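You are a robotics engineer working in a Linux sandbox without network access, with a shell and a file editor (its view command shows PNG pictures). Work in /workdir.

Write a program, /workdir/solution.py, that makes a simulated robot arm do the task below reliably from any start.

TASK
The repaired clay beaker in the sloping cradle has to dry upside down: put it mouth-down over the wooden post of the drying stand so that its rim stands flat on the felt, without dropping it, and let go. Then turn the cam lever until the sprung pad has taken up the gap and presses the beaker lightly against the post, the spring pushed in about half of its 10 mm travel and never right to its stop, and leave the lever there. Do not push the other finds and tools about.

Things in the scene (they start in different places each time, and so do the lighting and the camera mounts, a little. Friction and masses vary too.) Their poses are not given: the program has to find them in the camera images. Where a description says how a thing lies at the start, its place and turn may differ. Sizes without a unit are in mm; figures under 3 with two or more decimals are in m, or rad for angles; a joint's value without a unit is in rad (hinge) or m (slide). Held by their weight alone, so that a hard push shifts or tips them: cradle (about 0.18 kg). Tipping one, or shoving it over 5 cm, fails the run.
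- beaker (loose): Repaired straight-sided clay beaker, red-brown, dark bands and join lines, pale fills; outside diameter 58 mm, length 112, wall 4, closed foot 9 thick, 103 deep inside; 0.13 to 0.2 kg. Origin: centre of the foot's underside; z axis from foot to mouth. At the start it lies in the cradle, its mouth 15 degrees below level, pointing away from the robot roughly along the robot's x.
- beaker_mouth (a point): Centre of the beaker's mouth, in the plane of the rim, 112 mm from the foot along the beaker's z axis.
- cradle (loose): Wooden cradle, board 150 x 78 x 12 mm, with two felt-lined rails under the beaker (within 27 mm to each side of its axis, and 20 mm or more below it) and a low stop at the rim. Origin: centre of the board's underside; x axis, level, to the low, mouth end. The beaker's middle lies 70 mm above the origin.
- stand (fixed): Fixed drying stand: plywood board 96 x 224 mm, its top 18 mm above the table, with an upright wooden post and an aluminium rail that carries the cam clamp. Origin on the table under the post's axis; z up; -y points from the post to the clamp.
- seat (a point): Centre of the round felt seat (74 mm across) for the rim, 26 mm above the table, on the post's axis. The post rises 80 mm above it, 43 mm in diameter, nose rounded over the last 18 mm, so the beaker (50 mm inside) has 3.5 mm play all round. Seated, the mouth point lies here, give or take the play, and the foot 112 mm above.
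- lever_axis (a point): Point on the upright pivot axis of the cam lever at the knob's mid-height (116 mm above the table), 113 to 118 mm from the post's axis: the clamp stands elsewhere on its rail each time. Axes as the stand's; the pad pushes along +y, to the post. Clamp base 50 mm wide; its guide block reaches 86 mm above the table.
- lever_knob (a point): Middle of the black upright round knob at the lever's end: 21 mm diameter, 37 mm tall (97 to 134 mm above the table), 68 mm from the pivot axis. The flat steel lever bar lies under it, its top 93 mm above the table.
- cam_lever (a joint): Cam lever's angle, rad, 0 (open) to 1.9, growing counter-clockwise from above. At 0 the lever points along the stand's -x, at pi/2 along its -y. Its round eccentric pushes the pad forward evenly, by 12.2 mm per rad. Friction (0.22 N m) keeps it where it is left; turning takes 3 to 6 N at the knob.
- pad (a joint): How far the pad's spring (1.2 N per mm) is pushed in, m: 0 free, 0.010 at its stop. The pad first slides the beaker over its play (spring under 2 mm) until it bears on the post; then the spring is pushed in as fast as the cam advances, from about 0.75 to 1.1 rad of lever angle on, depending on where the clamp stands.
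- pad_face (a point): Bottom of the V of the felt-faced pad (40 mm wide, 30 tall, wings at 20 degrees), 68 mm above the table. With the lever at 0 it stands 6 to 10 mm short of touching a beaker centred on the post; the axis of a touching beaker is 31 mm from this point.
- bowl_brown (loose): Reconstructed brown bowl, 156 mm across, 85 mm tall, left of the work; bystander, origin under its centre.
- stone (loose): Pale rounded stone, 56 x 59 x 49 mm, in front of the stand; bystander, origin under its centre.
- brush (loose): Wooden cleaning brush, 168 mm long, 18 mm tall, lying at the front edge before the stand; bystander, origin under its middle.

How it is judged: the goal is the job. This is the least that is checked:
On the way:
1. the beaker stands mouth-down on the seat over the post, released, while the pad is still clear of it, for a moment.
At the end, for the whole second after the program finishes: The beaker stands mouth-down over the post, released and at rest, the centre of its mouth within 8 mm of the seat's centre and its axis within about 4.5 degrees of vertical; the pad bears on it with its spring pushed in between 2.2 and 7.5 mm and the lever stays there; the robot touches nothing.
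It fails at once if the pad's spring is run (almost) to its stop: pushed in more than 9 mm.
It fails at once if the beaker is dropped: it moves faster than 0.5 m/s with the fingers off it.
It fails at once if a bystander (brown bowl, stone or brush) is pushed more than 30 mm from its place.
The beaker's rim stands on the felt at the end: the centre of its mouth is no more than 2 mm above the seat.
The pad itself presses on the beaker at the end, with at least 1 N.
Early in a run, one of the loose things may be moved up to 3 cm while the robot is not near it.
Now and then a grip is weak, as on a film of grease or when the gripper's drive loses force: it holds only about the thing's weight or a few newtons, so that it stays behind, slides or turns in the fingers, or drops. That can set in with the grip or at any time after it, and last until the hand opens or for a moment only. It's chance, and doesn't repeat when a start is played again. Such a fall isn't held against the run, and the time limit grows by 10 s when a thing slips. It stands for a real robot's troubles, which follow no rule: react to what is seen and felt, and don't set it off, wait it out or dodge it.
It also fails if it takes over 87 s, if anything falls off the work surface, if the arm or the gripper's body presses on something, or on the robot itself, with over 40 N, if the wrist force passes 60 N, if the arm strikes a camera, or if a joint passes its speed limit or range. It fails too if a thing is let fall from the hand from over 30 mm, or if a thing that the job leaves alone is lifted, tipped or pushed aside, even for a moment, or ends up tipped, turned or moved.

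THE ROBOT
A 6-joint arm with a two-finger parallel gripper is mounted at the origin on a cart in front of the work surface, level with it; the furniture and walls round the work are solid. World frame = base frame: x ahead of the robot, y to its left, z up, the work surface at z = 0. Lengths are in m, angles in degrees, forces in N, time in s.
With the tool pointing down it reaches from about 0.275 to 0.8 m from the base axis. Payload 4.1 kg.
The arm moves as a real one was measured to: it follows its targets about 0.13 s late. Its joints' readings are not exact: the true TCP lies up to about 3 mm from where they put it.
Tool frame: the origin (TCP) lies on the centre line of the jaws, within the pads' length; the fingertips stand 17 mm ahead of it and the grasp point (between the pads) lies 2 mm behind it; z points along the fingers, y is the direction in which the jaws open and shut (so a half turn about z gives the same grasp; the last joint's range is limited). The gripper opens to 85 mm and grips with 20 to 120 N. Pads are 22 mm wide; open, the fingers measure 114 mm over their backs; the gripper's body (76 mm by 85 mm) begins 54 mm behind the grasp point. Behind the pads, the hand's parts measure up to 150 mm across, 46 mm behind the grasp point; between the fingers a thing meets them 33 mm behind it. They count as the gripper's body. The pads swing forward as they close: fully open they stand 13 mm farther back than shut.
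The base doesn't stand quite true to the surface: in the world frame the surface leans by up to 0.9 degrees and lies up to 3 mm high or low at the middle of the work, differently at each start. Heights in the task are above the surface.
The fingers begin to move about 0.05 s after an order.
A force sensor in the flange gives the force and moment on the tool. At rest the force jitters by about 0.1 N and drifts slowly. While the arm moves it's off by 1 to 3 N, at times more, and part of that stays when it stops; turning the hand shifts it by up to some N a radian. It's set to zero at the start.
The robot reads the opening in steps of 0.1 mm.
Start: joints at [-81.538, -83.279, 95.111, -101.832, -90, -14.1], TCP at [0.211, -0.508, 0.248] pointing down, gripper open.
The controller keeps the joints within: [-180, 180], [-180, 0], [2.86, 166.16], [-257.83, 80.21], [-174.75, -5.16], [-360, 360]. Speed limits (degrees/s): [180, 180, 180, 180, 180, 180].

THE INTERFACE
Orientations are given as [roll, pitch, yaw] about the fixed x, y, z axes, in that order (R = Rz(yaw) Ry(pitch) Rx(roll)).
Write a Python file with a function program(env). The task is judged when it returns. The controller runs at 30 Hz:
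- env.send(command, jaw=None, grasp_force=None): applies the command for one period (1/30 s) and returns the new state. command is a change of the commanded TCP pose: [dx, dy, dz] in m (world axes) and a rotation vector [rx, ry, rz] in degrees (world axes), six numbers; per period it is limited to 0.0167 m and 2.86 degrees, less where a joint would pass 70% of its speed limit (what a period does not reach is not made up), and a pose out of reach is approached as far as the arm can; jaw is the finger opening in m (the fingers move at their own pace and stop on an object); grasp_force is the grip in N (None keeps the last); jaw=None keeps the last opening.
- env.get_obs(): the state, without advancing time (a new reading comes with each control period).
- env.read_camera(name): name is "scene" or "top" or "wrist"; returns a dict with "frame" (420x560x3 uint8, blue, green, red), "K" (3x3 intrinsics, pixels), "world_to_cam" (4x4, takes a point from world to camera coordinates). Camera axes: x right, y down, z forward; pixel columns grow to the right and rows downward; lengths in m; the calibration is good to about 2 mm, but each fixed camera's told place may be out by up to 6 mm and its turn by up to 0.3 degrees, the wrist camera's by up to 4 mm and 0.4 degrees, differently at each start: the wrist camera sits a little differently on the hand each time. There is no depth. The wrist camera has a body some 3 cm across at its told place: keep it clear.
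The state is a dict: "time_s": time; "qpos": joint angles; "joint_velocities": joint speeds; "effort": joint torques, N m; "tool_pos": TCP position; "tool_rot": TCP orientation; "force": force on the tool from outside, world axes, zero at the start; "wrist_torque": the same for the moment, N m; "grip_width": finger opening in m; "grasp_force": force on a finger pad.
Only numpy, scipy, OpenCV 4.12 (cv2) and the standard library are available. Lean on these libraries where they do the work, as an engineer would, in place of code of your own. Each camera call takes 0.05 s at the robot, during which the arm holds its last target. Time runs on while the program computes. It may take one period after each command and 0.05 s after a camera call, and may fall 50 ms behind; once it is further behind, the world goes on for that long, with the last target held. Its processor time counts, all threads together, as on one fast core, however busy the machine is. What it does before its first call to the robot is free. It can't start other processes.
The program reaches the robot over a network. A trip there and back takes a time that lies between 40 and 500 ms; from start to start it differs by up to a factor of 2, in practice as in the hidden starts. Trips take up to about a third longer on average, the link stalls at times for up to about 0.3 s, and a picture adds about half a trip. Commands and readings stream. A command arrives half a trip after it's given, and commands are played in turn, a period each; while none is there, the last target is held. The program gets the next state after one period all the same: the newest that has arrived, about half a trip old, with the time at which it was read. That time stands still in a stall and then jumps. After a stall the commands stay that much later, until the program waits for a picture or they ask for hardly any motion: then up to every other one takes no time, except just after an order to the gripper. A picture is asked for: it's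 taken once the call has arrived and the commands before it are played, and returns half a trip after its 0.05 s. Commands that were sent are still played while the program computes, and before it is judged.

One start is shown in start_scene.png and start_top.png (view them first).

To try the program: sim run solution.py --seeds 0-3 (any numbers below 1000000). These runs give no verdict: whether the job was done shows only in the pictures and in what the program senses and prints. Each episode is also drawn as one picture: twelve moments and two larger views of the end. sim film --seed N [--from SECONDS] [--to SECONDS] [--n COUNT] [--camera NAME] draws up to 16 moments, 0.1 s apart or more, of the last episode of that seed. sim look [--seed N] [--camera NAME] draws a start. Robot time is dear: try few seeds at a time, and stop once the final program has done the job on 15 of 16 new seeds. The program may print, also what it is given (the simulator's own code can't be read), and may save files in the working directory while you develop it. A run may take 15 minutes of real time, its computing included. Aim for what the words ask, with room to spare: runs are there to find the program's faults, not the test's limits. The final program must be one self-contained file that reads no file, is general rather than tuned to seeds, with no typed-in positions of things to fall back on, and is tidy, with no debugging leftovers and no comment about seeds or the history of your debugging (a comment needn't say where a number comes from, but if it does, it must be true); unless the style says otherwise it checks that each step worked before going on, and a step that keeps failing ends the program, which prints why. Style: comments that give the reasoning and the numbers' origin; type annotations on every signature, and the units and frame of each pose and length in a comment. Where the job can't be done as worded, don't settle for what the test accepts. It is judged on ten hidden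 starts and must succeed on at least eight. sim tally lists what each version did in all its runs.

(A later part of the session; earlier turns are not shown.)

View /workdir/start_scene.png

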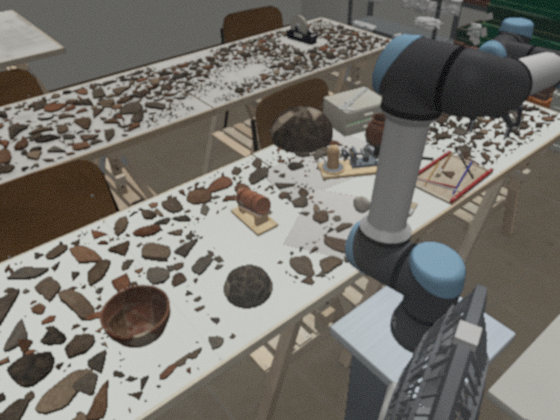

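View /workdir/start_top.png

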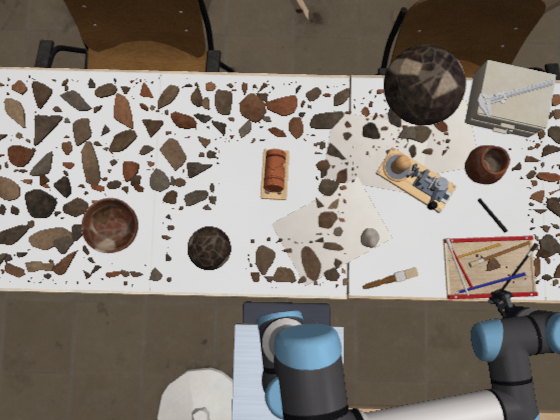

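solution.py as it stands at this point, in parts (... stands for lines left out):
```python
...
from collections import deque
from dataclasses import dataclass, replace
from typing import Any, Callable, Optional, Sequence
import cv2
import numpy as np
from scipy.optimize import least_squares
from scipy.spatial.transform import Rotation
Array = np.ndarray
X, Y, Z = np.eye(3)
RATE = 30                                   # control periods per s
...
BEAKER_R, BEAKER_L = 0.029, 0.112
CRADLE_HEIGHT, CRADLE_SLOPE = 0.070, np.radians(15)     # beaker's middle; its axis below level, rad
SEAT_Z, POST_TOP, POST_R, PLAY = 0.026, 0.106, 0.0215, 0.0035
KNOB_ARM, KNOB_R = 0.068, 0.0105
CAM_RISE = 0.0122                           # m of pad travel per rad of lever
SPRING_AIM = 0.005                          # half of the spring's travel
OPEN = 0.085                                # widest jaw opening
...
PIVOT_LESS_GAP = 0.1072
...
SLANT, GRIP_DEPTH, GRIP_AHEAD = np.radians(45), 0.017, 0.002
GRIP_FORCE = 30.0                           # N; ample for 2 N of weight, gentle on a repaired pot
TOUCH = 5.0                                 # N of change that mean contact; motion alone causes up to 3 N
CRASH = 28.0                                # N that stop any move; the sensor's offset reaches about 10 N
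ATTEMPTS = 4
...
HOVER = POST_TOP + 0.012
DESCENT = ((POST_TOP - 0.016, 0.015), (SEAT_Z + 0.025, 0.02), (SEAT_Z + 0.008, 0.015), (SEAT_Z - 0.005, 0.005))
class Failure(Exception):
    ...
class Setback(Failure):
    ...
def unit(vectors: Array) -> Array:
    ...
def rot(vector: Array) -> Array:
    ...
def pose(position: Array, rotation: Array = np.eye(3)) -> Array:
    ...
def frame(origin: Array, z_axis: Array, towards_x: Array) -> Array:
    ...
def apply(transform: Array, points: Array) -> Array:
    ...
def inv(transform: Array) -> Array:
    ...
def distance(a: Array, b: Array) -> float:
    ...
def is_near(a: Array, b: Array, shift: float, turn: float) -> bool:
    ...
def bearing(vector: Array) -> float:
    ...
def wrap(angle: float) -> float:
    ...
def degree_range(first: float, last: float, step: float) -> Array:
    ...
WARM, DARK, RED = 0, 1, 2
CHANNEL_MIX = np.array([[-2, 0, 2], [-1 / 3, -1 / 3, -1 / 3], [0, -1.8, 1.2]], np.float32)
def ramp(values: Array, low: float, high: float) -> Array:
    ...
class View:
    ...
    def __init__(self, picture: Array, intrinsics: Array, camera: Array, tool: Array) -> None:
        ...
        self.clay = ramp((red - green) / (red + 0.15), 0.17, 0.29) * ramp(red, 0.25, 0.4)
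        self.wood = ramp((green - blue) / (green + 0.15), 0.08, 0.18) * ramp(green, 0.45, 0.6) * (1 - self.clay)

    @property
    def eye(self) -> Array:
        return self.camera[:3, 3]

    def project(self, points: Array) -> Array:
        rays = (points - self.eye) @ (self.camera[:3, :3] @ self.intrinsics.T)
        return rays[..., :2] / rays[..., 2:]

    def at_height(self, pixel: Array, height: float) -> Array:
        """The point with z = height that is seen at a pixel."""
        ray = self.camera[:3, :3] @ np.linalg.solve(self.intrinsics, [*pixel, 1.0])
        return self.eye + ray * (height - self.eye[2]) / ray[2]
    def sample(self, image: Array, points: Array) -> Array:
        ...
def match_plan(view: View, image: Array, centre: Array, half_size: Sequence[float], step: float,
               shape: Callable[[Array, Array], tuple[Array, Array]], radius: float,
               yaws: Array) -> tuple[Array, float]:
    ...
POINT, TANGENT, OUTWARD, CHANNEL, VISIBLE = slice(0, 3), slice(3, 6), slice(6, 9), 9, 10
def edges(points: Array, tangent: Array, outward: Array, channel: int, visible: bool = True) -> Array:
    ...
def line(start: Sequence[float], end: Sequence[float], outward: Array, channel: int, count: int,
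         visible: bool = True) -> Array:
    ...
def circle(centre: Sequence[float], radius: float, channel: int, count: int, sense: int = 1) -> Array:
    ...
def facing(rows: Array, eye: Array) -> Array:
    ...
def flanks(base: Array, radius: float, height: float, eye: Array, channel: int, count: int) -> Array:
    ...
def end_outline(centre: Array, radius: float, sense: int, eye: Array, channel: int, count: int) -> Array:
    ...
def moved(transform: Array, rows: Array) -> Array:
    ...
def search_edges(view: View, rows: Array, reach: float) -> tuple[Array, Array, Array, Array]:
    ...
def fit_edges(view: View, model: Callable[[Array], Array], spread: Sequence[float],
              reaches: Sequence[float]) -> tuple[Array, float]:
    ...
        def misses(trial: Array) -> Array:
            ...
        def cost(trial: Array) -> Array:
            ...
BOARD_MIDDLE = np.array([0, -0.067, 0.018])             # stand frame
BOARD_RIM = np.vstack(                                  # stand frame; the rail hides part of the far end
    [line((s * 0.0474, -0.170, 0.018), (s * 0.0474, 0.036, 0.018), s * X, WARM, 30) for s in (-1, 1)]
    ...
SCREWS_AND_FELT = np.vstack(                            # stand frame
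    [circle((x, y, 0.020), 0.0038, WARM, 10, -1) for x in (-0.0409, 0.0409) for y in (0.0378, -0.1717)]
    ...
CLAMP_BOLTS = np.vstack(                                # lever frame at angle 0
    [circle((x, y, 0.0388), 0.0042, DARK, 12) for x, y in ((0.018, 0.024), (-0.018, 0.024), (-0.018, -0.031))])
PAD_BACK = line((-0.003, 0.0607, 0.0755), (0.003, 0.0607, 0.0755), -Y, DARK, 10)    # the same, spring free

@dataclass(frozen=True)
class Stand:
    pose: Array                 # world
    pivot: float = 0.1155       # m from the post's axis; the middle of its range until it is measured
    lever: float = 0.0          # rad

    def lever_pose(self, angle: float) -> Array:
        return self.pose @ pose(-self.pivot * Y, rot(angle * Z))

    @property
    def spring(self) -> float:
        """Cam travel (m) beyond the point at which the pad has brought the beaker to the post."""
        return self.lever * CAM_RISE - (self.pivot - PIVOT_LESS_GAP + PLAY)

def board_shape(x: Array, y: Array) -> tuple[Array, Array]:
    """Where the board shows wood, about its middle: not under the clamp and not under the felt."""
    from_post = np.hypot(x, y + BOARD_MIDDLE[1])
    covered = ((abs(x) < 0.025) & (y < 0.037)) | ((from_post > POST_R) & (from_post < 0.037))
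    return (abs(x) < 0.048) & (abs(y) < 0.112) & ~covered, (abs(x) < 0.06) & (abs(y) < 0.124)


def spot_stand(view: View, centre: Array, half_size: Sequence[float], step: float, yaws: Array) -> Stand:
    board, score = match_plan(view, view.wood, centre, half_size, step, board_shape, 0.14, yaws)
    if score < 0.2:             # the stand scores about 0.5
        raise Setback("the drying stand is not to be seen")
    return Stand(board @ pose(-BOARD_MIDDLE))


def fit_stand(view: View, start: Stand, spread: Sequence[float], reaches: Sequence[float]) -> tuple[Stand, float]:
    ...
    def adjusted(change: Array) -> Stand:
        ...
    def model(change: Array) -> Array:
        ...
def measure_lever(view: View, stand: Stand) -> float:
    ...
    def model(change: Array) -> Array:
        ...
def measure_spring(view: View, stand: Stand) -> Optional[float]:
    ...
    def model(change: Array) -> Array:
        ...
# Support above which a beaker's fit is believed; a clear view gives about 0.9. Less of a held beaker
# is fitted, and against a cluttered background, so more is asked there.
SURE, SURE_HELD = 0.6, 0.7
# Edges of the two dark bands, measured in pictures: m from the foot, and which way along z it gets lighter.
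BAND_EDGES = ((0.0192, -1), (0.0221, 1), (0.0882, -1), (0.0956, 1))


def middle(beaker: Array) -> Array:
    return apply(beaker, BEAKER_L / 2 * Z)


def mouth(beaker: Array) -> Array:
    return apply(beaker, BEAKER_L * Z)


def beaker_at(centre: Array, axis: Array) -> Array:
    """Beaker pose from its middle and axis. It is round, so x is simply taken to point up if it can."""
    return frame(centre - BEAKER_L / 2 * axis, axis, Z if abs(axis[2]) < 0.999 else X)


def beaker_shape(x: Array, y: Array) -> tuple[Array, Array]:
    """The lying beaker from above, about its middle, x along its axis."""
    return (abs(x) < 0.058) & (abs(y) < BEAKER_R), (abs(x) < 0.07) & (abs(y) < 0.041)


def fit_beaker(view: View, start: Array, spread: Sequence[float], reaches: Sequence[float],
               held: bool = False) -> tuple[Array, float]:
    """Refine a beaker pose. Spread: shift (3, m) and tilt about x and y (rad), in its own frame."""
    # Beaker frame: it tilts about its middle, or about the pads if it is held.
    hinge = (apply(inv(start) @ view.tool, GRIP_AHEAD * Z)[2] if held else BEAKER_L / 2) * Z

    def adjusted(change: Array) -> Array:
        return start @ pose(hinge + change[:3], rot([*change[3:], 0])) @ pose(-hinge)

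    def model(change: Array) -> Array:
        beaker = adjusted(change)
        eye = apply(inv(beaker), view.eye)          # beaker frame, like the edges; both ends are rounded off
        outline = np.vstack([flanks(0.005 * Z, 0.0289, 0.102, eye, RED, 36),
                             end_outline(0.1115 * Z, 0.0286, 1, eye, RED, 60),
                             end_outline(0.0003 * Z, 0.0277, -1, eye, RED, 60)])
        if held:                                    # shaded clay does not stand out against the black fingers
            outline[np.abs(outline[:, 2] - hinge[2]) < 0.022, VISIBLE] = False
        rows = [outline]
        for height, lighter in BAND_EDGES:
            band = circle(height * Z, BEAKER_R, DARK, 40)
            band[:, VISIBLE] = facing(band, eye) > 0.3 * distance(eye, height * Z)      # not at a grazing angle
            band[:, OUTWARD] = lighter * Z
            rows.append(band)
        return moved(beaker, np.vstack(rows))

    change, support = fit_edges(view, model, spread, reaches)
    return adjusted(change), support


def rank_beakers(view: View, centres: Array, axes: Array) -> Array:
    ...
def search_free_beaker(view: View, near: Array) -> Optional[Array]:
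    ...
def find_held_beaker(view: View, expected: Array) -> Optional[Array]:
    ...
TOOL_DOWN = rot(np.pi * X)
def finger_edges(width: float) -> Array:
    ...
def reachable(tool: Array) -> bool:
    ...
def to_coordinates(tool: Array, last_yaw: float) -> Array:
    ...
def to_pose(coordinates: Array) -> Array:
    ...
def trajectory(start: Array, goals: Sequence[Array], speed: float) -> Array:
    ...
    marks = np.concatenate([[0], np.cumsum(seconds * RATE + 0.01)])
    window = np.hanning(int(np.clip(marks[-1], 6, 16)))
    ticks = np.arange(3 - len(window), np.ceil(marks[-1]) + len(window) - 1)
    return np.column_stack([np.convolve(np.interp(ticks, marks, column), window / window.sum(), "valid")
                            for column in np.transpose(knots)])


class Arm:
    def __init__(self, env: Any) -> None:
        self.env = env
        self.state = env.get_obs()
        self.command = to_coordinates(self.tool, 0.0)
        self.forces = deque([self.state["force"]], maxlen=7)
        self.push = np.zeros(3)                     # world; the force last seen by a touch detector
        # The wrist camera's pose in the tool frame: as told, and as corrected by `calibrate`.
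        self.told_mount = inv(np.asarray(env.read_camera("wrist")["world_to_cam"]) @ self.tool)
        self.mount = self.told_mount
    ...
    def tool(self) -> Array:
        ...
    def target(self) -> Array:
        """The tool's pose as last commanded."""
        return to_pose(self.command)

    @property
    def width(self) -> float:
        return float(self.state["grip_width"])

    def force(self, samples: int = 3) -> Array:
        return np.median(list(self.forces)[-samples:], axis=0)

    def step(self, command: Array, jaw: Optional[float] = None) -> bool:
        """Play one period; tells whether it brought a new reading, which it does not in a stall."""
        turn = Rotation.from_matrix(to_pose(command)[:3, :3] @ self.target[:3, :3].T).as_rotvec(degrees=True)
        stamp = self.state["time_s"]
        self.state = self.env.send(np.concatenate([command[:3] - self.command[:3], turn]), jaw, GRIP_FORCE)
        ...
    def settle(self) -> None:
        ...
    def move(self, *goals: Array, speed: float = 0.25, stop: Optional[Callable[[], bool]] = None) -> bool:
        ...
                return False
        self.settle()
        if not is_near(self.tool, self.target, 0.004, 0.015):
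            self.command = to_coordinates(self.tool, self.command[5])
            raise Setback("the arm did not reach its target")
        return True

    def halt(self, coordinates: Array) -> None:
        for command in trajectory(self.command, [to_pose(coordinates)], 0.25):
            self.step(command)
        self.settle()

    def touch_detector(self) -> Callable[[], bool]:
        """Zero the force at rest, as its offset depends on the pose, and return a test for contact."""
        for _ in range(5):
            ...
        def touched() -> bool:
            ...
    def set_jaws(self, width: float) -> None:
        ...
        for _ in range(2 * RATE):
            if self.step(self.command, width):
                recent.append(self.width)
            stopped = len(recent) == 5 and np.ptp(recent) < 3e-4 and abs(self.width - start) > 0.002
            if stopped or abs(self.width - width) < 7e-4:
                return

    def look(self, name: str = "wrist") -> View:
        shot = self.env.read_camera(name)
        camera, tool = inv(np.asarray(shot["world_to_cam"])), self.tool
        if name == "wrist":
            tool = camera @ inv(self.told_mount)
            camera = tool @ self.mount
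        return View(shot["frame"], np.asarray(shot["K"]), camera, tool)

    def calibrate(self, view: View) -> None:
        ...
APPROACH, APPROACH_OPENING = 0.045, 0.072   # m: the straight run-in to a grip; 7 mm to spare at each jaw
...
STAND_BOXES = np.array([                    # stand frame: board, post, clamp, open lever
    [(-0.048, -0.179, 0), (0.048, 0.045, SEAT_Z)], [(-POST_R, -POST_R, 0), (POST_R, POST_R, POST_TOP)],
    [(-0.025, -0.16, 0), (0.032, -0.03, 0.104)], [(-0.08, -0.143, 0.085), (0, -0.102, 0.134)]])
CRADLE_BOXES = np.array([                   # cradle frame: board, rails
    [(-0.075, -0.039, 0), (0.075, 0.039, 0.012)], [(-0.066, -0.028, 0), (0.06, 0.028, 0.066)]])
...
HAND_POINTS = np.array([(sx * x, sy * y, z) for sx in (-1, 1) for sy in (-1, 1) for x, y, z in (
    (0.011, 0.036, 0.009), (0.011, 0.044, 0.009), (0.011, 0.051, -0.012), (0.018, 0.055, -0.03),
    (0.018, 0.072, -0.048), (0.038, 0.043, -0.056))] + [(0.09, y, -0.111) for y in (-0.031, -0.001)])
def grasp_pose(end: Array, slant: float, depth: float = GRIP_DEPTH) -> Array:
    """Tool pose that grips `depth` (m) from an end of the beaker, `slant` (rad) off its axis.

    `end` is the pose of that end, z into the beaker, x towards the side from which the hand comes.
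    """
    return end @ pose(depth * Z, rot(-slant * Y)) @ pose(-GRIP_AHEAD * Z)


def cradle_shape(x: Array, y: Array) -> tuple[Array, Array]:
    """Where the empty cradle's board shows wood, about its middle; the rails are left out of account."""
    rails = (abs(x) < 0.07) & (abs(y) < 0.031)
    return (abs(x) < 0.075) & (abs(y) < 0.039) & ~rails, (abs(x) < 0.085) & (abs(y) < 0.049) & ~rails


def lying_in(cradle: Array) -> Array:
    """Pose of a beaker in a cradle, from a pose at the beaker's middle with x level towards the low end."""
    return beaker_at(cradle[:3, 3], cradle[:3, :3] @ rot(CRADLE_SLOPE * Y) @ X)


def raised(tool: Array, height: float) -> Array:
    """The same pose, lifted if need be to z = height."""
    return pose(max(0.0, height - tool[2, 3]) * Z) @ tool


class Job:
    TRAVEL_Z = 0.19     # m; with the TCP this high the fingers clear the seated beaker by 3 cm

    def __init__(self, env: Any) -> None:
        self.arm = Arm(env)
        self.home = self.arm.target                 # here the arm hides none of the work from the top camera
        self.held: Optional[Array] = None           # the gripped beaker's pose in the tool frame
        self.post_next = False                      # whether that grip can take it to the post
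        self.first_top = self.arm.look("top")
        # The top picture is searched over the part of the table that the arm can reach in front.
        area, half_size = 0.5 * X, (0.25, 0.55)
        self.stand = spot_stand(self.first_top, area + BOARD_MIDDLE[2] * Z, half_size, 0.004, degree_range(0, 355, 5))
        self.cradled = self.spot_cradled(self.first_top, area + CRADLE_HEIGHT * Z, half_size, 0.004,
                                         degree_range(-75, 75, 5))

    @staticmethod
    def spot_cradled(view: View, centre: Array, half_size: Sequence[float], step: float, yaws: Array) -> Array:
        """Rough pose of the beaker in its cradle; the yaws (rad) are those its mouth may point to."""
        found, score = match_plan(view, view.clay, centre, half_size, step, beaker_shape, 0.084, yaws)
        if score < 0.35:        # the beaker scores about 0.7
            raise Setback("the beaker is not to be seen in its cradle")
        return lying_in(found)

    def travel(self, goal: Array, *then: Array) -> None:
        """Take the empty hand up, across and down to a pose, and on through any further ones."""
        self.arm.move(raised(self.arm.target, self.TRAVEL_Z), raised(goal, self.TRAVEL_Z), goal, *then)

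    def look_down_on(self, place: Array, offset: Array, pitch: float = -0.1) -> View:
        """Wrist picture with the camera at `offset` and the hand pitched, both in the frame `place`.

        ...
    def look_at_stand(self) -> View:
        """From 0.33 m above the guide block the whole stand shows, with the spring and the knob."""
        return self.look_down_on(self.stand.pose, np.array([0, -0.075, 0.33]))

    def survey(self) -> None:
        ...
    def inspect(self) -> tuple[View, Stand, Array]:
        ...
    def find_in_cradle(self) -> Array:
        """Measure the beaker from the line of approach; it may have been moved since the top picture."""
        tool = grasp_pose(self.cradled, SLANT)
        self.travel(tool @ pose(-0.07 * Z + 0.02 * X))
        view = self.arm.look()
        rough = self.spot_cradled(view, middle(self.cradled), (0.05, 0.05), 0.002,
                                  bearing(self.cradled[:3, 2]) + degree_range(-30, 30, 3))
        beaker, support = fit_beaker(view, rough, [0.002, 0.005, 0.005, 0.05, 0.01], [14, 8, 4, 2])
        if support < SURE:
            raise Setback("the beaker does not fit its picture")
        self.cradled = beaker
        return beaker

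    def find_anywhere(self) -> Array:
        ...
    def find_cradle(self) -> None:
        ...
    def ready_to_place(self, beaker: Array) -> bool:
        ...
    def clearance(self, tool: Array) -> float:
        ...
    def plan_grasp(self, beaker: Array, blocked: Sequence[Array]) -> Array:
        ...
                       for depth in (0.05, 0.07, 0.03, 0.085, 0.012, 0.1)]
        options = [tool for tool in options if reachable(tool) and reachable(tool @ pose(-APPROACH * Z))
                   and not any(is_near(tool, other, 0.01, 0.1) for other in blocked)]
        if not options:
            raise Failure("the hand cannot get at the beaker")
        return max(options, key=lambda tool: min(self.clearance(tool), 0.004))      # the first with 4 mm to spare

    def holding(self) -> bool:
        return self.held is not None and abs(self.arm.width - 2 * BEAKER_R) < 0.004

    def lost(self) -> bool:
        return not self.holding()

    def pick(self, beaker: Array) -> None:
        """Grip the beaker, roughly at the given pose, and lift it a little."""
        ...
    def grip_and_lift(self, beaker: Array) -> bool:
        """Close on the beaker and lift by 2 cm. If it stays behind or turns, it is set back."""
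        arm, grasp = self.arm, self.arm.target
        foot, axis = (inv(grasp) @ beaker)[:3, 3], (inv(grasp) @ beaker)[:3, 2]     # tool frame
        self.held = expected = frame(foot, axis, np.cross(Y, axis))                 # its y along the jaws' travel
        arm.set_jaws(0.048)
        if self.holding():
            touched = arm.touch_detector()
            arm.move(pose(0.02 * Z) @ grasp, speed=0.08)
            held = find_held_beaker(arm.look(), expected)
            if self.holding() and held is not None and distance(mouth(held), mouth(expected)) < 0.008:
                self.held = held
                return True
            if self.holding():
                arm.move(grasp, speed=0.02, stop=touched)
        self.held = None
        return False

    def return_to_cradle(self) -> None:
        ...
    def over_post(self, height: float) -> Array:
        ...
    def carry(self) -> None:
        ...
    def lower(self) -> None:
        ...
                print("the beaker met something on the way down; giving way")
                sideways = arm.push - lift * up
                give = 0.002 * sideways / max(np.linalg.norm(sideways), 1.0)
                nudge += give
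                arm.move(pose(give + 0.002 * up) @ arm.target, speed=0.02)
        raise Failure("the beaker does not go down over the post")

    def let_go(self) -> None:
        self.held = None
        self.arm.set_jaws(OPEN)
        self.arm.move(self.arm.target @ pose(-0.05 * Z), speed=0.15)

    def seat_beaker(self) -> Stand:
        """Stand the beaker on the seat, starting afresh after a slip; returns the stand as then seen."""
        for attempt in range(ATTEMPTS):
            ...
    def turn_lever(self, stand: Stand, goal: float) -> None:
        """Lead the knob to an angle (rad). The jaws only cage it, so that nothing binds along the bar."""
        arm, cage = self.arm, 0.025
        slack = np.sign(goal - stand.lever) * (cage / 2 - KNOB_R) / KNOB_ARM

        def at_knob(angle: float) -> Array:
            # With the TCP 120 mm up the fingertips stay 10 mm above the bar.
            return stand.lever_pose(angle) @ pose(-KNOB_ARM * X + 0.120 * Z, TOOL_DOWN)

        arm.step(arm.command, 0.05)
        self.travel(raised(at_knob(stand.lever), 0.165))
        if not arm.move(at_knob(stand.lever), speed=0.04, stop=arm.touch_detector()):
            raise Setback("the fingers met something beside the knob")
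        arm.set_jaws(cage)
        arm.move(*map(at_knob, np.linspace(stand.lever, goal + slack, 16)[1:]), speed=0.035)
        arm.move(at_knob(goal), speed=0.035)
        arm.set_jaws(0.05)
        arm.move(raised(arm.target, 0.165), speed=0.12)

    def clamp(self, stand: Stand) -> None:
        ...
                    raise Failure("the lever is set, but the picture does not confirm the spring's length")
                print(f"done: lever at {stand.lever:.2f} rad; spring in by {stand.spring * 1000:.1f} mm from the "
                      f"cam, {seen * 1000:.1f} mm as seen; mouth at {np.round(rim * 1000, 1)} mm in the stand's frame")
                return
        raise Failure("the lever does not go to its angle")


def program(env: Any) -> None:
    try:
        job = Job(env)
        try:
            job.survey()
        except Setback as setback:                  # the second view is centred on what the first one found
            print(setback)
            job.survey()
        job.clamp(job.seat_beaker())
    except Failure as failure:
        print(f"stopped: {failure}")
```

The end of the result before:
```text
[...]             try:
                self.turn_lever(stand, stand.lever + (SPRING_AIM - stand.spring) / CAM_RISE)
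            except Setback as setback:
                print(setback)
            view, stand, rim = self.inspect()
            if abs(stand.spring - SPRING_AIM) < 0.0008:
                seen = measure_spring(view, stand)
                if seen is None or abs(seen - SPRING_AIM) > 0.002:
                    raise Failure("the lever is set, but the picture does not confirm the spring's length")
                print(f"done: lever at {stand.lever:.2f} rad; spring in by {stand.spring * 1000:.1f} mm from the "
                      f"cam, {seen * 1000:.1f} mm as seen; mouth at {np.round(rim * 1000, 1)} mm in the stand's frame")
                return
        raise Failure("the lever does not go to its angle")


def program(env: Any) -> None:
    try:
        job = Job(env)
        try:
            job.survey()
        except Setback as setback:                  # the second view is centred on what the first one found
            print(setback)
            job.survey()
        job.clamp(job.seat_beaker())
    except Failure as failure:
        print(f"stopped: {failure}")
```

```bash
cd /workdir; python3 - <<'E'
s=open('solution.py').read()
def cut(a,b):
    global s
    i=s.index(a);j=s.index(b,i);t=s[i:j];s=s[:i]+s[j:];return t
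def rep(a,b):
    global s
    assert s.count(a)==1,a
    s=s.replace(a,b)
shapes=cut("def cradle_shape","def raised")
cut("    @staticmethod\n","    def travel")
rep("def fit_beaker(",shapes+'''def spot_cradled(view: View, centre: Array, half_size: Sequence[float], step: float, yaws: Array) -> Array:
    """Rough pose of the beaker in its cradle, searched as in `match_plan`; its mouth points to one of the yaws."""
    found, score = match_plan(view, view.clay, centre, half_size, step, beaker_shape, 0.084, yaws)
    if score < 0.35:            # the beaker scores about 0.7
        raise Setback("the beaker is not to be seen in its cradle")
    return lying_in(found)


def fit_beaker(''')
rep('''self.spot_cradled(self.first_top, area + CRADLE_HEIGHT * Z, half_size, 0.004,
                                         degree_range(-75, 75, 5))''','''spot_cradled(self.first_top, area + CRADLE_HEIGHT * Z, half_size, 0.004,
                                    degree_range(-75, 75, 5))       # world pose of the beaker when cradled''')
rep('''self.spot_cradled(view, middle(self.cradled), (0.05, 0.05), 0.002,
                                  bearing''','''spot_cradled(view, middle(self.cradled), (0.05, 0.05), 0.002,
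                             bearing''')
rep('''goal: Array, *then: Array) -> None:
        """Take the empty hand up, across and down to a pose, and on through any further ones."""''','''goal: Array) -> None:
        """Take the empty hand up, across and down to a tool pose (world)."""''')
rep("goal, *then)","goal)")
rep("From 0.33 m above the guide block the whole stand shows, with the spring and the knob.","From over the guide block, 0.33 m above the table, the whole stand shows, with spring and knob.")
rep("            if self.holding() and held is not None and distance(mouth(held), mouth(expected)) < 0.008:","            # With a firm grip the mouth is found within about 1 mm of where it is expected.\n            if self.holding() and held is not None and distance(mouth(held), mouth(expected)) < 0.004:")
rep("        arm.set_jaws(0.048)\n","        arm.set_jaws(0.048)                         # 1 cm less than the beaker, so that an empty grip shows\n")
rep("        arm, cage = self.arm, 0.025\n","        arm, cage = self.arm, 0.025                 # m of opening: 2 mm to spare at each side of the knob\n")
rep("        slack = np.sign(goal - stand.lever) * (cage / 2 - KNOB_R) / KNOB_ARM\n","        slack = np.sign(goal - stand.lever) * (cage / 2 - KNOB_R) / KNOB_ARM        # rad by which the knob trails\n")
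rep("        arm.move(at_knob(goal), speed=0.035)\n","        arm.move(at_knob(goal), speed=0.035)        # off the knob before the jaws open\n")
rep("yaws: Array) -> Stand:\n","yaws: Array) -> Stand:\n    \"\"\"Rough pose of the stand; the search, as in `match_plan`, is for the middle of its board.\"\"\"\n")
rep("def middle(beaker: Array) -> Array:\n","def middle(beaker: Array) -> Array:\n    \"\"\"The middle of the beaker's axis, in the frame in which its pose is given.\"\"\"\n")
rep("def mouth(beaker: Array) -> Array:\n","def mouth(beaker: Array) -> Array:\n    \"\"\"The centre of the beaker's mouth, in the frame in which its pose is given.\"\"\"\n")
rep("    def lever_pose(self, angle: float) -> Array:\n","    def lever_pose(self, angle: float) -> Array:\n        \"\"\"The lever frame in the world at a lever angle (rad).\"\"\"\n")
rep("    def project(self, points: Array) -> Array:\n","    def project(self, points: Array) -> Array:\n        \"\"\"Pixels (column, row) of world points.\"\"\"\n")
rep("    def force(self, samples: int = 3) -> Array:\n","    def force(self, samples: int = 3) -> Array:\n        \"\"\"Median of the last force readings (N, world axes).\"\"\"\n")
rep("    def halt(self, coordinates: Array) -> None:\n","    def halt(self, coordinates: Array) -> None:\n        \"\"\"Go straight to coordinates (see `to_coordinates`), whatever the force, and come to rest.\"\"\"\n")
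rep("    def look(self, name: str = \"wrist\") -> View:\n","    def look(self, name: str = \"wrist\") -> View:\n        \"\"\"Take a picture. The wrist camera's told pose also gives the tool's pose at that instant.\"\"\"\n")
rep("    def holding(self) -> bool:\n","    def holding(self) -> bool:\n        \"\"\"Whether the jaws were closed on the beaker and still stand as wide as it is.\"\"\"\n")
rep("    def let_go(self) -> None:\n","    def let_go(self) -> None:\n        \"\"\"Open, and draw the fingers 5 cm back along their own direction.\"\"\"\n")
rep("class Arm:\n","class Arm:\n    \"\"\"The robot, moved by absolute tool poses (world) on top of the interface's increments.\"\"\"\n\n")
rep("class Job:\n","class Job:\n    \"\"\"The steps of the task and what is known of the scene.\"\"\"\n\n")
rep("def program(env: Any) -> None:\n","def program(env: Any) -> None:\n    \"\"\"Do the job, or print why it had to stop.\"\"\"\n")
open('solution.py','w').write(s)
E
awk 'length>120' solution.py; sed -n '1,62p' solution.py; python3 - <<'E'
import sys; sys.path.insert(0,'/workdir')
from solution import *
import itertools,collections
c=collections.Counter()
for x,y,a in itertools.product(np.arange(.41,.67,.01),np.arange(-.05,.2,.02),range(-50,26,5)):
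    b=lying_in(pose([x,y,.07],rot(np.radians(a)*Z)))
    k=next((s for s in(45,52,60) if reachable(grasp_pose(b,np.radians(s))) and reachable(grasp_pose(b,np.radians(s))@pose(-APPROACH*Z))),None)
    v=reachable(grasp_pose(b,SLANT)@pose(-.07*Z+.02*X));c[k,v]+=1
    if k is None or not v: print(round(x,2),round(y,2),a,k,v)
print(c);c=collections.Counter()
for x,y,a in itertools.product(np.arange(.49,.68,.01),np.arange(-.37,-.2,.02),range(-60,6,5)):
    S=pose([x,y,0],rot(np.radians(a)*Z));h=inv(grasp_pose(np.eye(4),SLANT))
    c[next((s for s in(0,30,60,90) if all(reachable(S@frame((z+BEAKER_L)*Z,-Z,rot(np.radians(s)*Z)@Y)@inv(h)) for z in(SEAT_Z,HOVER+.025))),None)]+=1
print(c)
E
```

```text
"""Put the beaker mouth-down over the post of the drying stand and set the cam clamp.

Plan: find stand and beaker in the top picture, then measure each closely by fitting its edges in a
wrist picture. Grip the beaker at its foot with the hand slanted against its axis, so that the hand
leans forward at the cradle and sideways at the stand and never has to lie flat. Lower it until the
felt is felt. Then cage the knob between the jaws and lead it to the angle that the measured place
of the clamp calls for. Every step is checked in a picture; a beaker that slips is found again.

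Conventions: lengths in m, angles in rad, forces in N, image places in pixels. A pose is a 4x4
matrix. Poses and points are in the world frame unless a comment names another. Tool, stand and
beaker frames are those of the task; the lever frame lies on the table under the pivot, is parallel
to the stand's at lever angle 0 and turns with the lever.
"""
from collections import deque
from dataclasses import dataclass, replace
from typing import Any, Callable, Optional, Sequence

import cv2
import numpy as np
from scipy.optimize import least_squares
from scipy.spatial.transform import Rotation

Array = np.ndarray
X, Y, Z = np.eye(3)
RATE = 30                                   # control periods per s

# Sizes from the task, m; heights are above the table.
BEAKER_R, BEAKER_L = 0.029, 0.112
CRADLE_HEIGHT, CRADLE_SLOPE = 0.070, np.radians(15)     # beaker's middle; its axis below level, rad
SEAT_Z, POST_TOP, POST_R, PLAY = 0.026, 0.106, 0.0215, 0.0035
KNOB_ARM, KNOB_R = 0.068, 0.0105
CAM_RISE = 0.0122                           # m of pad travel per rad of lever
SPRING_AIM = 0.005                          # half of the spring's travel
OPEN = 0.085                                # widest jaw opening

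# Pivot-to-post distance less the pad's gap at lever angle 0, m. The task's ranges (113 to 118 mm
# against 6 to 10 mm) give 107 to 108 mm; the value was checked against the spring's pictured length.
PIVOT_LESS_GAP = 0.1072

# The grip. The beaker's axis crosses the pads GRIP_AHEAD before the TCP, at GRIP_DEPTH from the foot
# (both m). At 45 degrees of slant the foot's edge then stays (17 + 29) * 0.707 - 2 = 30.5 mm behind
# the TCP, short of the 35 mm at which it would meet the hand, and 30 mm of wall lie on each pad.
SLANT, GRIP_DEPTH, GRIP_AHEAD = np.radians(45), 0.017, 0.002
GRIP_FORCE = 30.0                           # N; ample for 2 N of weight, gentle on a repaired pot

TOUCH = 5.0                                 # N of change that mean contact; motion alone causes up to 3 N
CRASH = 28.0                                # N that stop any move; the sensor's offset reaches about 10 N
ATTEMPTS = 4

# Lowering: the mouth's height above the table (m) before it starts, then goal (m) and speed (m/s) of
# each stage. A contact was measured to rise by 12 N per mm and is answered some 0.15 s late, so the
# nose of the post and the felt are met slowly. The last goal lies below the felt: touch ends it.
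HOVER = POST_TOP + 0.012
DESCENT = ((POST_TOP - 0.016, 0.015), (SEAT_Z + 0.025, 0.02), (SEAT_Z + 0.008, 0.015), (SEAT_Z - 0.005, 0.005))


class Failure(Exception):
    """The job cannot go on; the message says why."""


class Setback(Failure):
    """A step did not work, but may if it is tried afresh."""
Counter({(45, True): 5614, (52, True): 2})
Counter({0: 2468, 30: 52})
```

```bash
cd /workdir; sed -i 's/Lower it until the$/Lower it until it/; s/^felt is felt\. Then/meets the felt. Then/' solution.py; sim run solution.py --seeds 100-107
```

```text
seed 100: ran (39.93 s, 0.19 s of it while the program computed)
  peaks (forces smoothed over 0.04 s; joint_speed as a share of its limit): {'wrist_N': 11.69, 'joint_speed': 0.44}
  printed:
    stand: pivot 114.8 mm from the post, lever at 0.12 rad
    done: lever at 1.33 rad; spring in by 5.1 mm from the cam, 5.1 mm as seen; mouth at [ 0.3  2.4 26.9] mm in the stand's frame
seed 101: ran (39.4 s, 0.21 s of it while the program computed)
  peaks (forces smoothed over 0.04 s; joint_speed as a share of its limit): {'wrist_N': 8.79, 'joint_speed': 0.39}
  printed:
    stand: pivot 115.3 mm from the post, lever at 0.18 rad
    done: lever at 1.37 rad; spring in by 5.1 mm from the cam, 5.0 mm as seen; mouth at [ 0.   2.7 26.9] mm in the stand's frame
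seed 102: ran (39.54 s, 0.23 s of it while the program computed)
  peaks (forces smoothed over 0.04 s; joint_speed as a share of its limit): {'wrist_N': 8.37, 'joint_speed': 0.42}
  printed:
    stand: pivot 114.1 mm from the post, lever at 0.18 rad
    done: lever at 1.28 rad; spring in by 5.2 mm from the cam, 5.2 mm as seen; mouth at [ 0.   2.7 26.4] mm in the stand's frame
seed 103: ran (46.95 s, 0.18 s of it while the program computed)
  peaks (forces smoothed over 0.04 s; joint_speed as a share of its limit): {'wrist_N': 8.76, 'joint_speed': 0.5}
  printed:
    stand: pivot 115.5 mm from the post, lever at 0.06 rad
    the beaker did not follow the hand; gripping it again
    done: lever at 1.39 rad; spring in by 5.1 mm from the cam, 5.1 mm as seen; mouth at [ 0.   2.6 26.9] mm in the stand's frame
seed 104: ran (39.02 s, 0.16 s of it while the program computed)
  peaks (forces smoothed over 0.04 s; joint_speed as a share of its limit): {'wrist_N': 13.52, 'joint_speed': 0.47}
  printed:
    stand: pivot 114.2 mm from the post, lever at 0.04 rad
    done: lever at 1.29 rad; spring in by 5.2 mm from the cam, 5.3 mm as seen; mouth at [-0.   2.5 26.4] mm in the stand's frame
seed 105: ran (40.88 s, 0.18 s of it while the program computed)
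  peaks (forces smoothed over 0.04 s; joint_speed as a share of its limit): {'wrist_N': 17.77, 'joint_speed': 0.44}
  printed:
    stand: pivot 116.5 mm from the post, lever at 0.06 rad
    done: lever at 1.47 rad; spring in by 5.2 mm from the cam, 5.1 mm as seen; mouth at [ 0.   2.7 26.6] mm in the stand's frame
seed 106: ran (39.34 s, 0.15 s of it while the program computed)
  peaks (forces smoothed over 0.04 s; joint_speed as a share of its limit): {'wrist_N': 9.43, 'joint_speed': 0.45}
  printed:
    stand: pivot 113.4 mm from the post, lever at 0.06 rad
    done: lever at 1.21 rad; spring in by 5.1 mm from the cam, 5.2 mm as seen; mouth at [ 0.1  2.7 26.7] mm in the stand's frame
seed 107: ran (40.23 s, 0.2 s of it while the program computed)
  peaks (forces smoothed over 0.04 s; joint_speed as a share of its limit): {'wrist_N': 9.4, 'joint_speed': 0.44}
  printed:
    stand: pivot 117.0 mm from the post, lever at 0.14 rad
    done: lever at 1.52 rad; spring in by 5.2 mm from the cam, 5.3 mm as seen; mouth at [ 0.2  2.4 26.5] mm in the stand's frame
seed 100 drawn, picture: /workdir/pics/film_39_100.png
seed 101 drawn, picture: /workdir/pics/film_39_101.png
seed 102 drawn, picture: /workdir/pics/film_39_102.png
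seed 103 drawn, picture: /workdir/pics/film_39_103.png
seed 104 drawn, picture: /workdir/pics/film_39_104.png
seed 105 drawn, picture: /workdir/pics/film_39_105.png
seed 106 drawn, picture: /workdir/pics/film_39_106.png
seed 107 drawn, picture: /workdir/pics/film_39_107.png
8 run
```

```bash
cd /workdir; sim film --seed 103 --from 8.5 --to 13 --n 16 --camera wrist; sim run solution.py --seeds 108-115
```

```text
picture: /workdir/pics/part_1_103.png
seed 108: ran (39.09 s, 0.22 s of it while the program computed)
  peaks (forces smoothed over 0.04 s; joint_speed as a share of its limit): {'wrist_N': 9.94, 'joint_speed': 0.5}
  printed:
    stand: pivot 115.6 mm from the post, lever at 0.20 rad
    done: lever at 1.40 rad; spring in by 5.1 mm from the cam, 5.1 mm as seen; mouth at [ 0.1  2.6 27.1] mm in the stand's frame
seed 109: ran (39.29 s, 0.15 s of it while the program computed)
  peaks (forces smoothed over 0.04 s; joint_speed as a share of its limit): {'wrist_N': 6.75, 'joint_speed': 0.46}
  printed:
    stand: pivot 114.6 mm from the post, lever at 0.15 rad
    done: lever at 1.32 rad; spring in by 5.2 mm from the cam, 5.2 mm as seen; mouth at [ 0.1  2.7 26.5] mm in the stand's frame
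seed 110: ran (47.78 s, 0.21 s of it while the program computed)
  peaks (forces smoothed over 0.04 s; joint_speed as a share of its limit): {'wrist_N': 9.08, 'joint_speed': 0.47}
  printed:
    stand: pivot 117.2 mm from the post, lever at 0.10 rad
    the beaker did not follow the hand; gripping it again
    done: lever at 1.53 rad; spring in by 5.2 mm from the cam, 5.1 mm as seen; mouth at [ 0.2  2.6 26.8] mm in the stand's frame
seed 111: ran (39.74 s, 0.19 s of it while the program computed)
  peaks (forces smoothed over 0.04 s; joint_speed as a share of its limit): {'wrist_N': 8.41, 'joint_speed': 0.41}
  printed:
    stand: pivot 117.0 mm from the post, lever at 0.08 rad
    done: lever at 1.51 rad; spring in by 5.2 mm from the cam, 5.3 mm as seen; mouth at [ 0.2  2.7 26.6] mm in the stand's frame
seed 112: ran (39.1 s, 0.12 s of it while the program computed)
  peaks (forces smoothed over 0.04 s; joint_speed as a share of its limit): {'wrist_N': 8.41, 'joint_speed': 0.4}
  printed:
    stand: pivot 113.3 mm from the post, lever at 0.20 rad
    done: lever at 1.21 rad; spring in by 5.2 mm from the cam, 5.0 mm as seen; mouth at [-0.   2.7 26.7] mm in the stand's frame
seed 113: ran (39.49 s, 0.2 s of it while the program computed)
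  peaks (forces smoothed over 0.04 s; joint_speed as a share of its limit): {'wrist_N': 6.71, 'joint_speed': 0.47}
  printed:
    stand: pivot 116.1 mm from the post, lever at 0.05 rad
    done: lever at 1.44 rad; spring in by 5.2 mm from the cam, 5.0 mm as seen; mouth at [-0.   2.8 26.4] mm in the stand's frame
seed 114: ran (38.87 s, 0.09 s of it while the program computed)
  peaks (forces smoothed over 0.04 s; joint_speed as a share of its limit): {'wrist_N': 8.16, 'joint_speed': 0.44}
  printed:
    stand: pivot 115.0 mm from the post, lever at 0.06 rad
    done: lever at 1.35 rad; spring in by 5.2 mm from the cam, 5.2 mm as seen; mouth at [ 0.2  2.4 26.6] mm in the stand's frame
seed 115: ran (39.6 s, 0.13 s of it while the program computed)
  peaks (forces smoothed over 0.04 s; joint_speed as a share of its limit): {'wrist_N': 8.19, 'joint_speed': 0.4}
  printed:
    stand: pivot 115.4 mm from the post, lever at 0.09 rad
    done: lever at 1.39 rad; spring in by 5.2 mm from the cam, 5.2 mm as seen; mouth at [ 0.3  2.7 26.8] mm in the stand's frame
seed 108 drawn, picture: /workdir/pics/film_47_108.png
seed 109 drawn, picture: /workdir/pics/film_47_109.png
seed 110 drawn, picture: /workdir/pics/film_47_110.png
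seed 111 drawn, picture: /workdir/pics/film_47_111.png
seed 112 drawn, picture: /workdir/pics/film_47_112.png
seed 113 drawn, picture: /workdir/pics/film_47_113.png
seed 114 drawn, picture: /workdir/pics/film_47_114.png
seed 115 drawn, picture: /workdir/pics/film_47_115.png
8 run
```

```bash
cd /workdir; sim film --seed 110 --from 9 --to 13 --n 16 --camera wrist; python3 -c "
import cv2,numpy as np,glob
f=[glob.glob(f'pics/film_*_{s}.png')[0] for s in range(100,116)]
im=[cv2.imread(p)[675:] for p in f]
t=[np.hstack([cv2.resize(i[:260,30:590],(392,182)),cv2.resize(i[100:330,680:1160],(380,182))]) for i in im]
cv2.imwrite('m.png',np.vstack([np.hstack(t[i:i+2]) for i in range(0,16,2)]))
a=[cv2.imread(p) for p in sorted(glob.glob('pics/part_*_1[01][30].png'))];cv2.imwrite('z.png',np.vstack(a))"; sim tally | tail -30
```

View /workdir/m.png

View /workdir/z.png

```text
picture: /workdir/pics/part_2_110.png
versions 1-12: 20 runs
version 13, dev.py: 1 runs, on seeds 12; peak wrist force 29 N, highest fall 76 mm, largest shift of a thing to be left alone 2 mm
version 14, dev.py: 1 runs, on seeds 15; peak wrist force 26 N, highest fall 80 mm, largest shift of a thing to be left alone 1 mm
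version 15, dev.py: 1 runs, on seeds 16; peak wrist force 10 N, highest fall 60 mm, largest shift of a thing to be left alone 0 mm
version 16, dev.py: 1 runs, on seeds 17; peak wrist force 26 N, highest fall 38 mm, largest shift of a thing to be left alone 4 mm
version 17, dev.py: 1 runs, on seeds 18; peak wrist force 10 N, highest fall 0 mm, largest shift of a thing to be left alone 0 mm
version 18, dev.py: 1 runs, on seeds 19; peak wrist force 8 N, highest fall 0 mm, largest shift of a thing to be left alone 0 mm
version 19, dev.py: 1 runs, on seeds 20; peak wrist force 11 N, highest fall 0 mm, largest shift of a thing to be left alone 0 mm
version 20, dev.py: 1 runs, on seeds 22; peak wrist force 11 N, highest fall 0 mm, largest shift of a thing to be left alone 0 mm
version 21, dev.py: 1 runs, on seeds 18; peak wrist force 11 N, highest fall 86 mm, largest shift of a thing to be left alone 0 mm
version 22, dev.py: 1 runs, on seeds 23; peak wrist force 10 N, highest fall 63 mm, largest shift of a thing to be left alone 0 mm
version 23, dev.py: 1 runs, on seeds 20; peak wrist force 9 N, highest fall 13 mm, largest shift of a thing to be left alone 0 mm
version 24, solution.py as it stands: 16 runs, on seeds 100-115; peak wrist force 18 N, highest fall 0 mm, largest shift of a thing to be left alone 1 mm
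```

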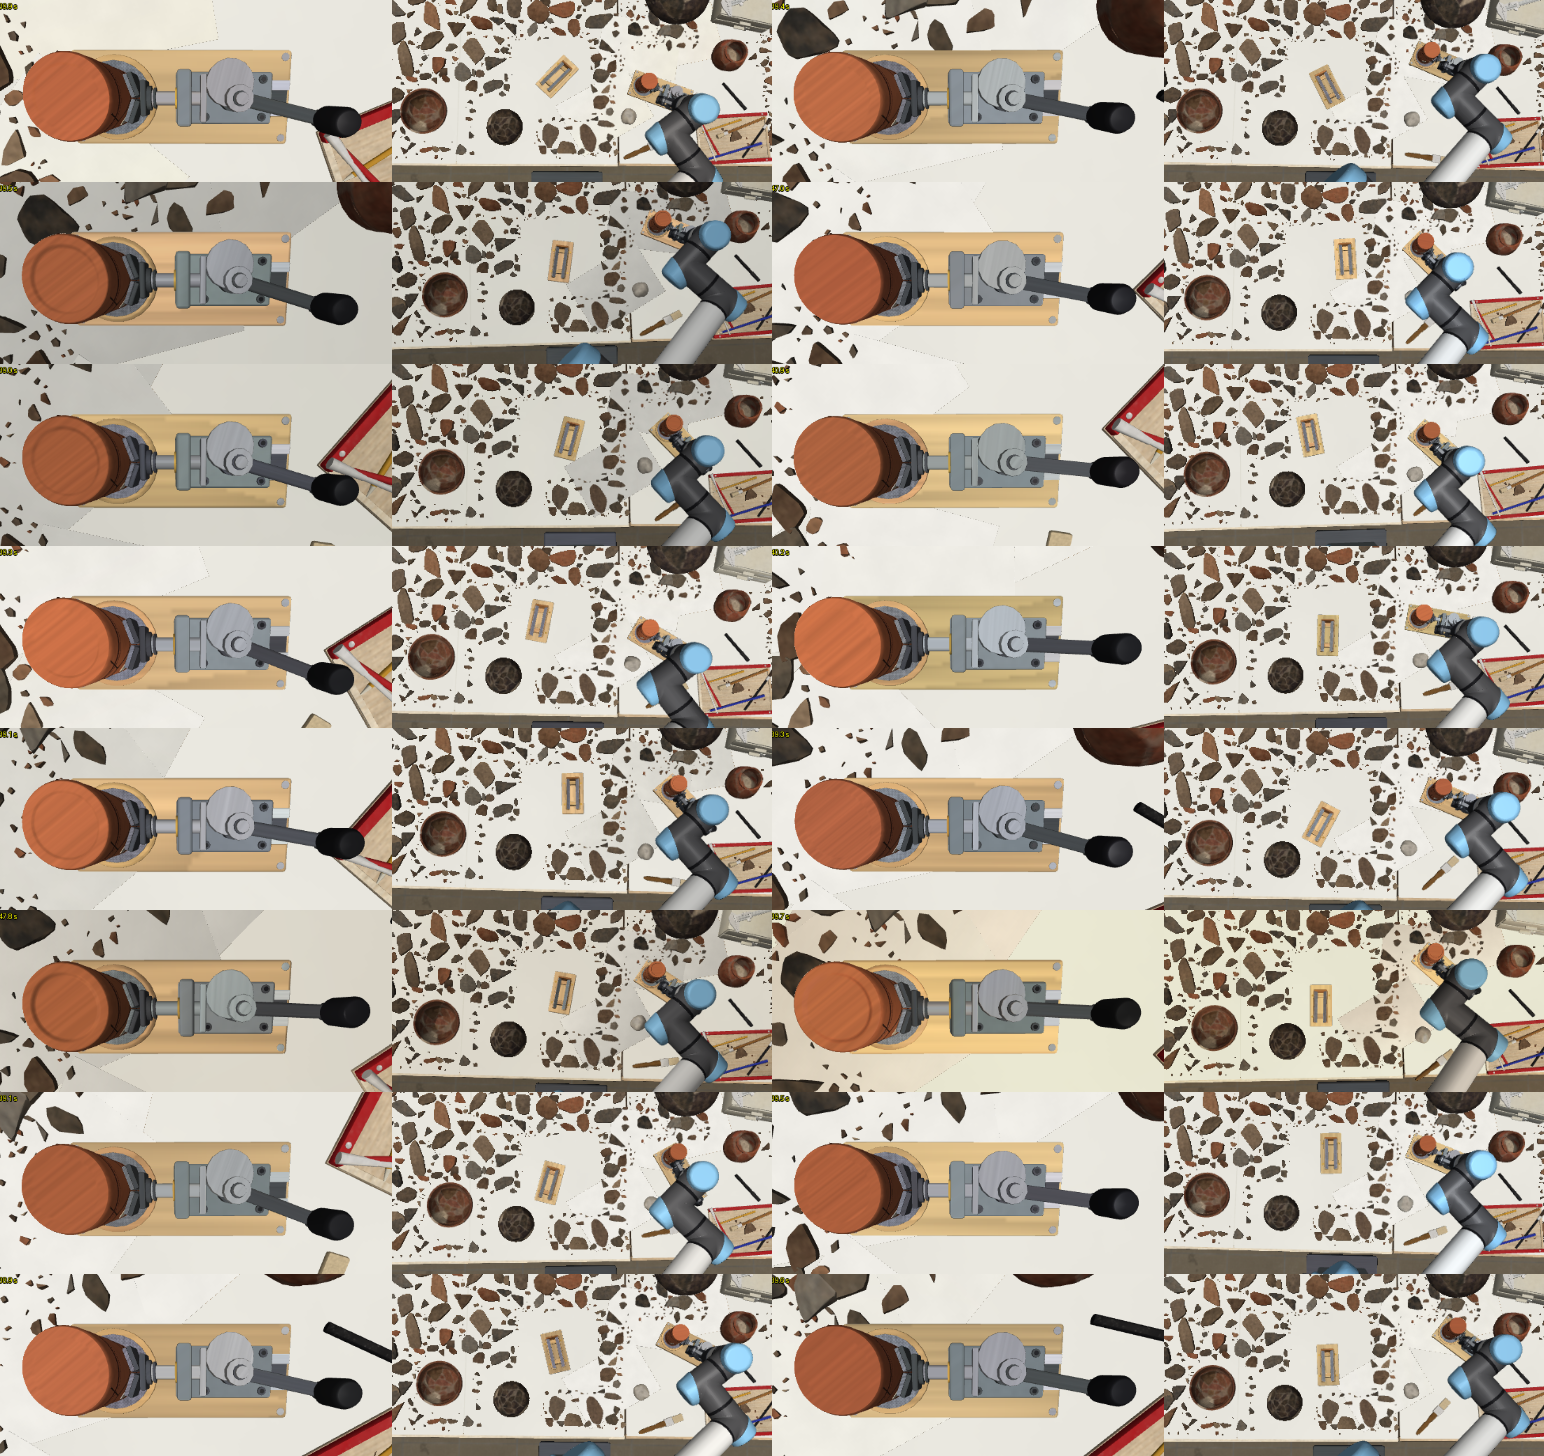

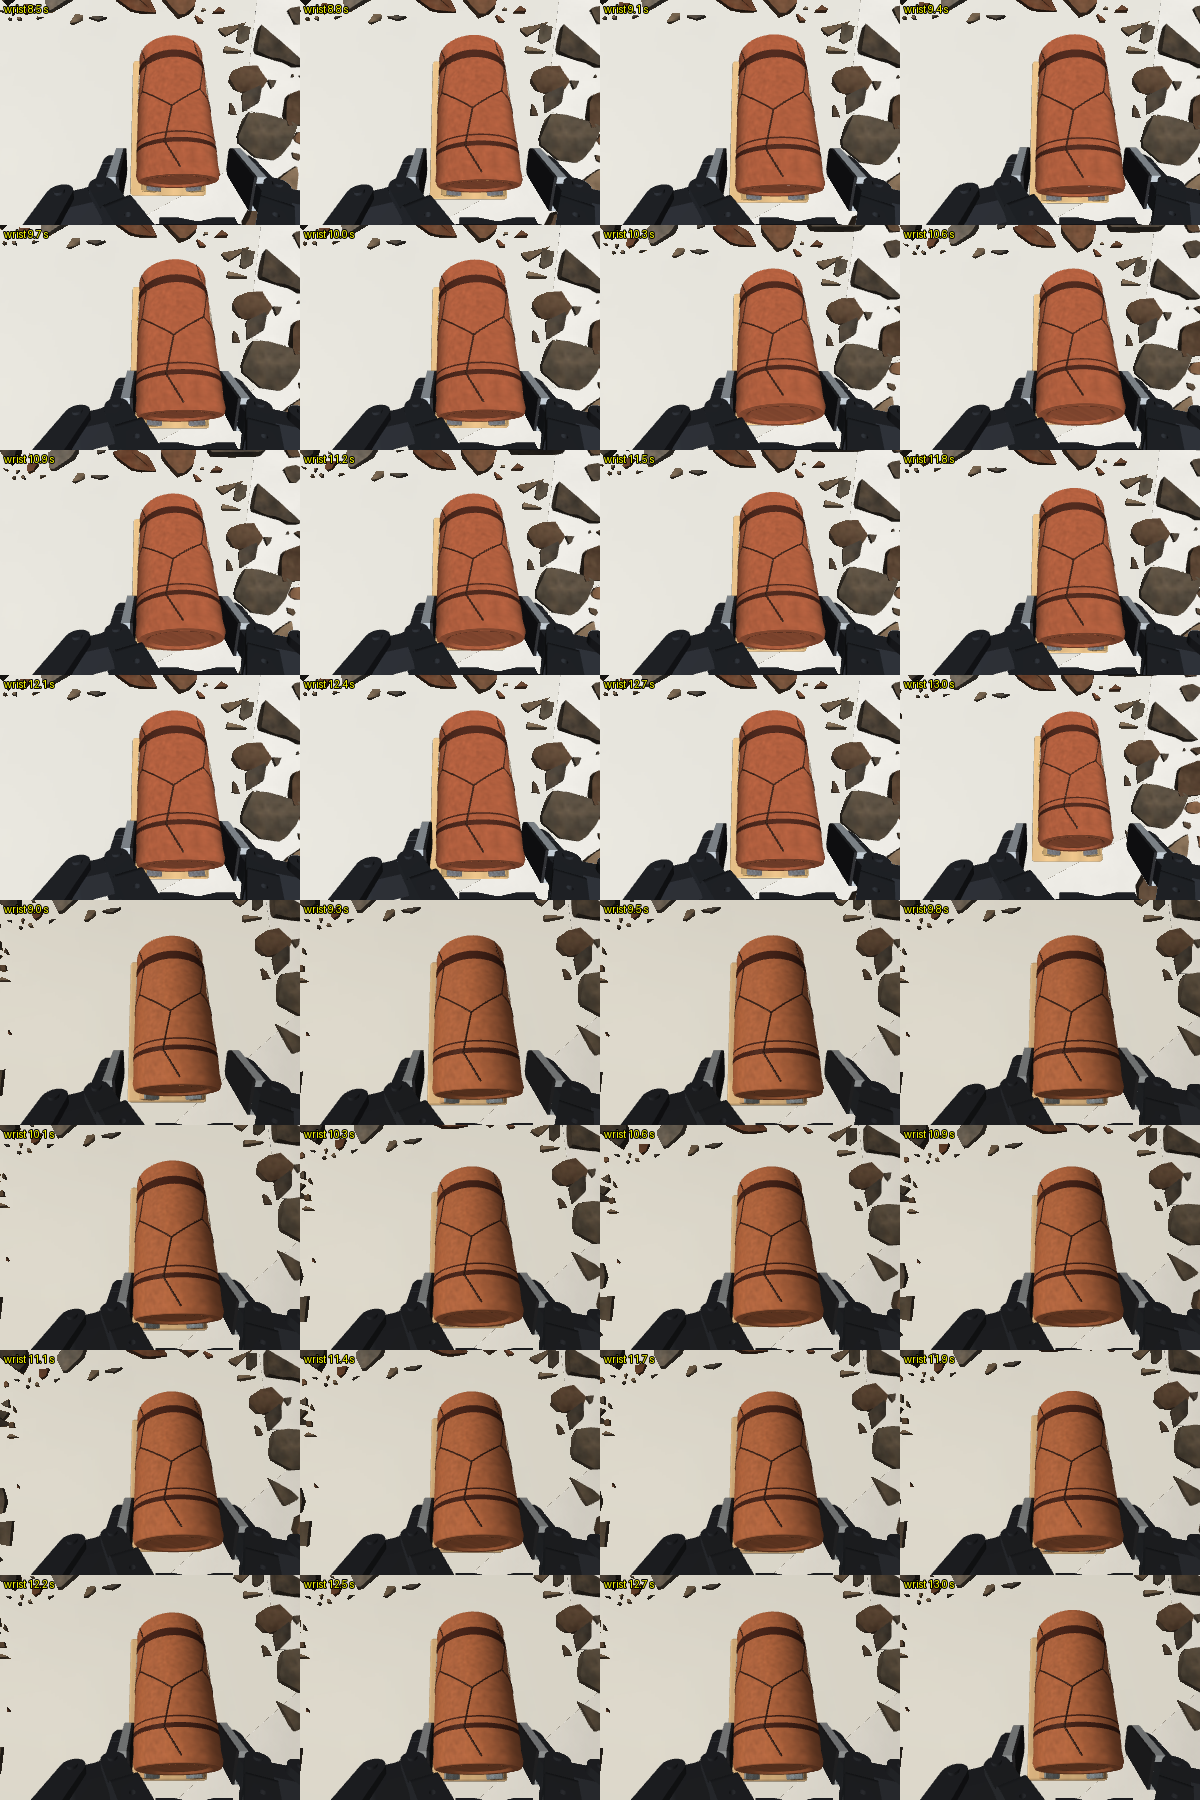

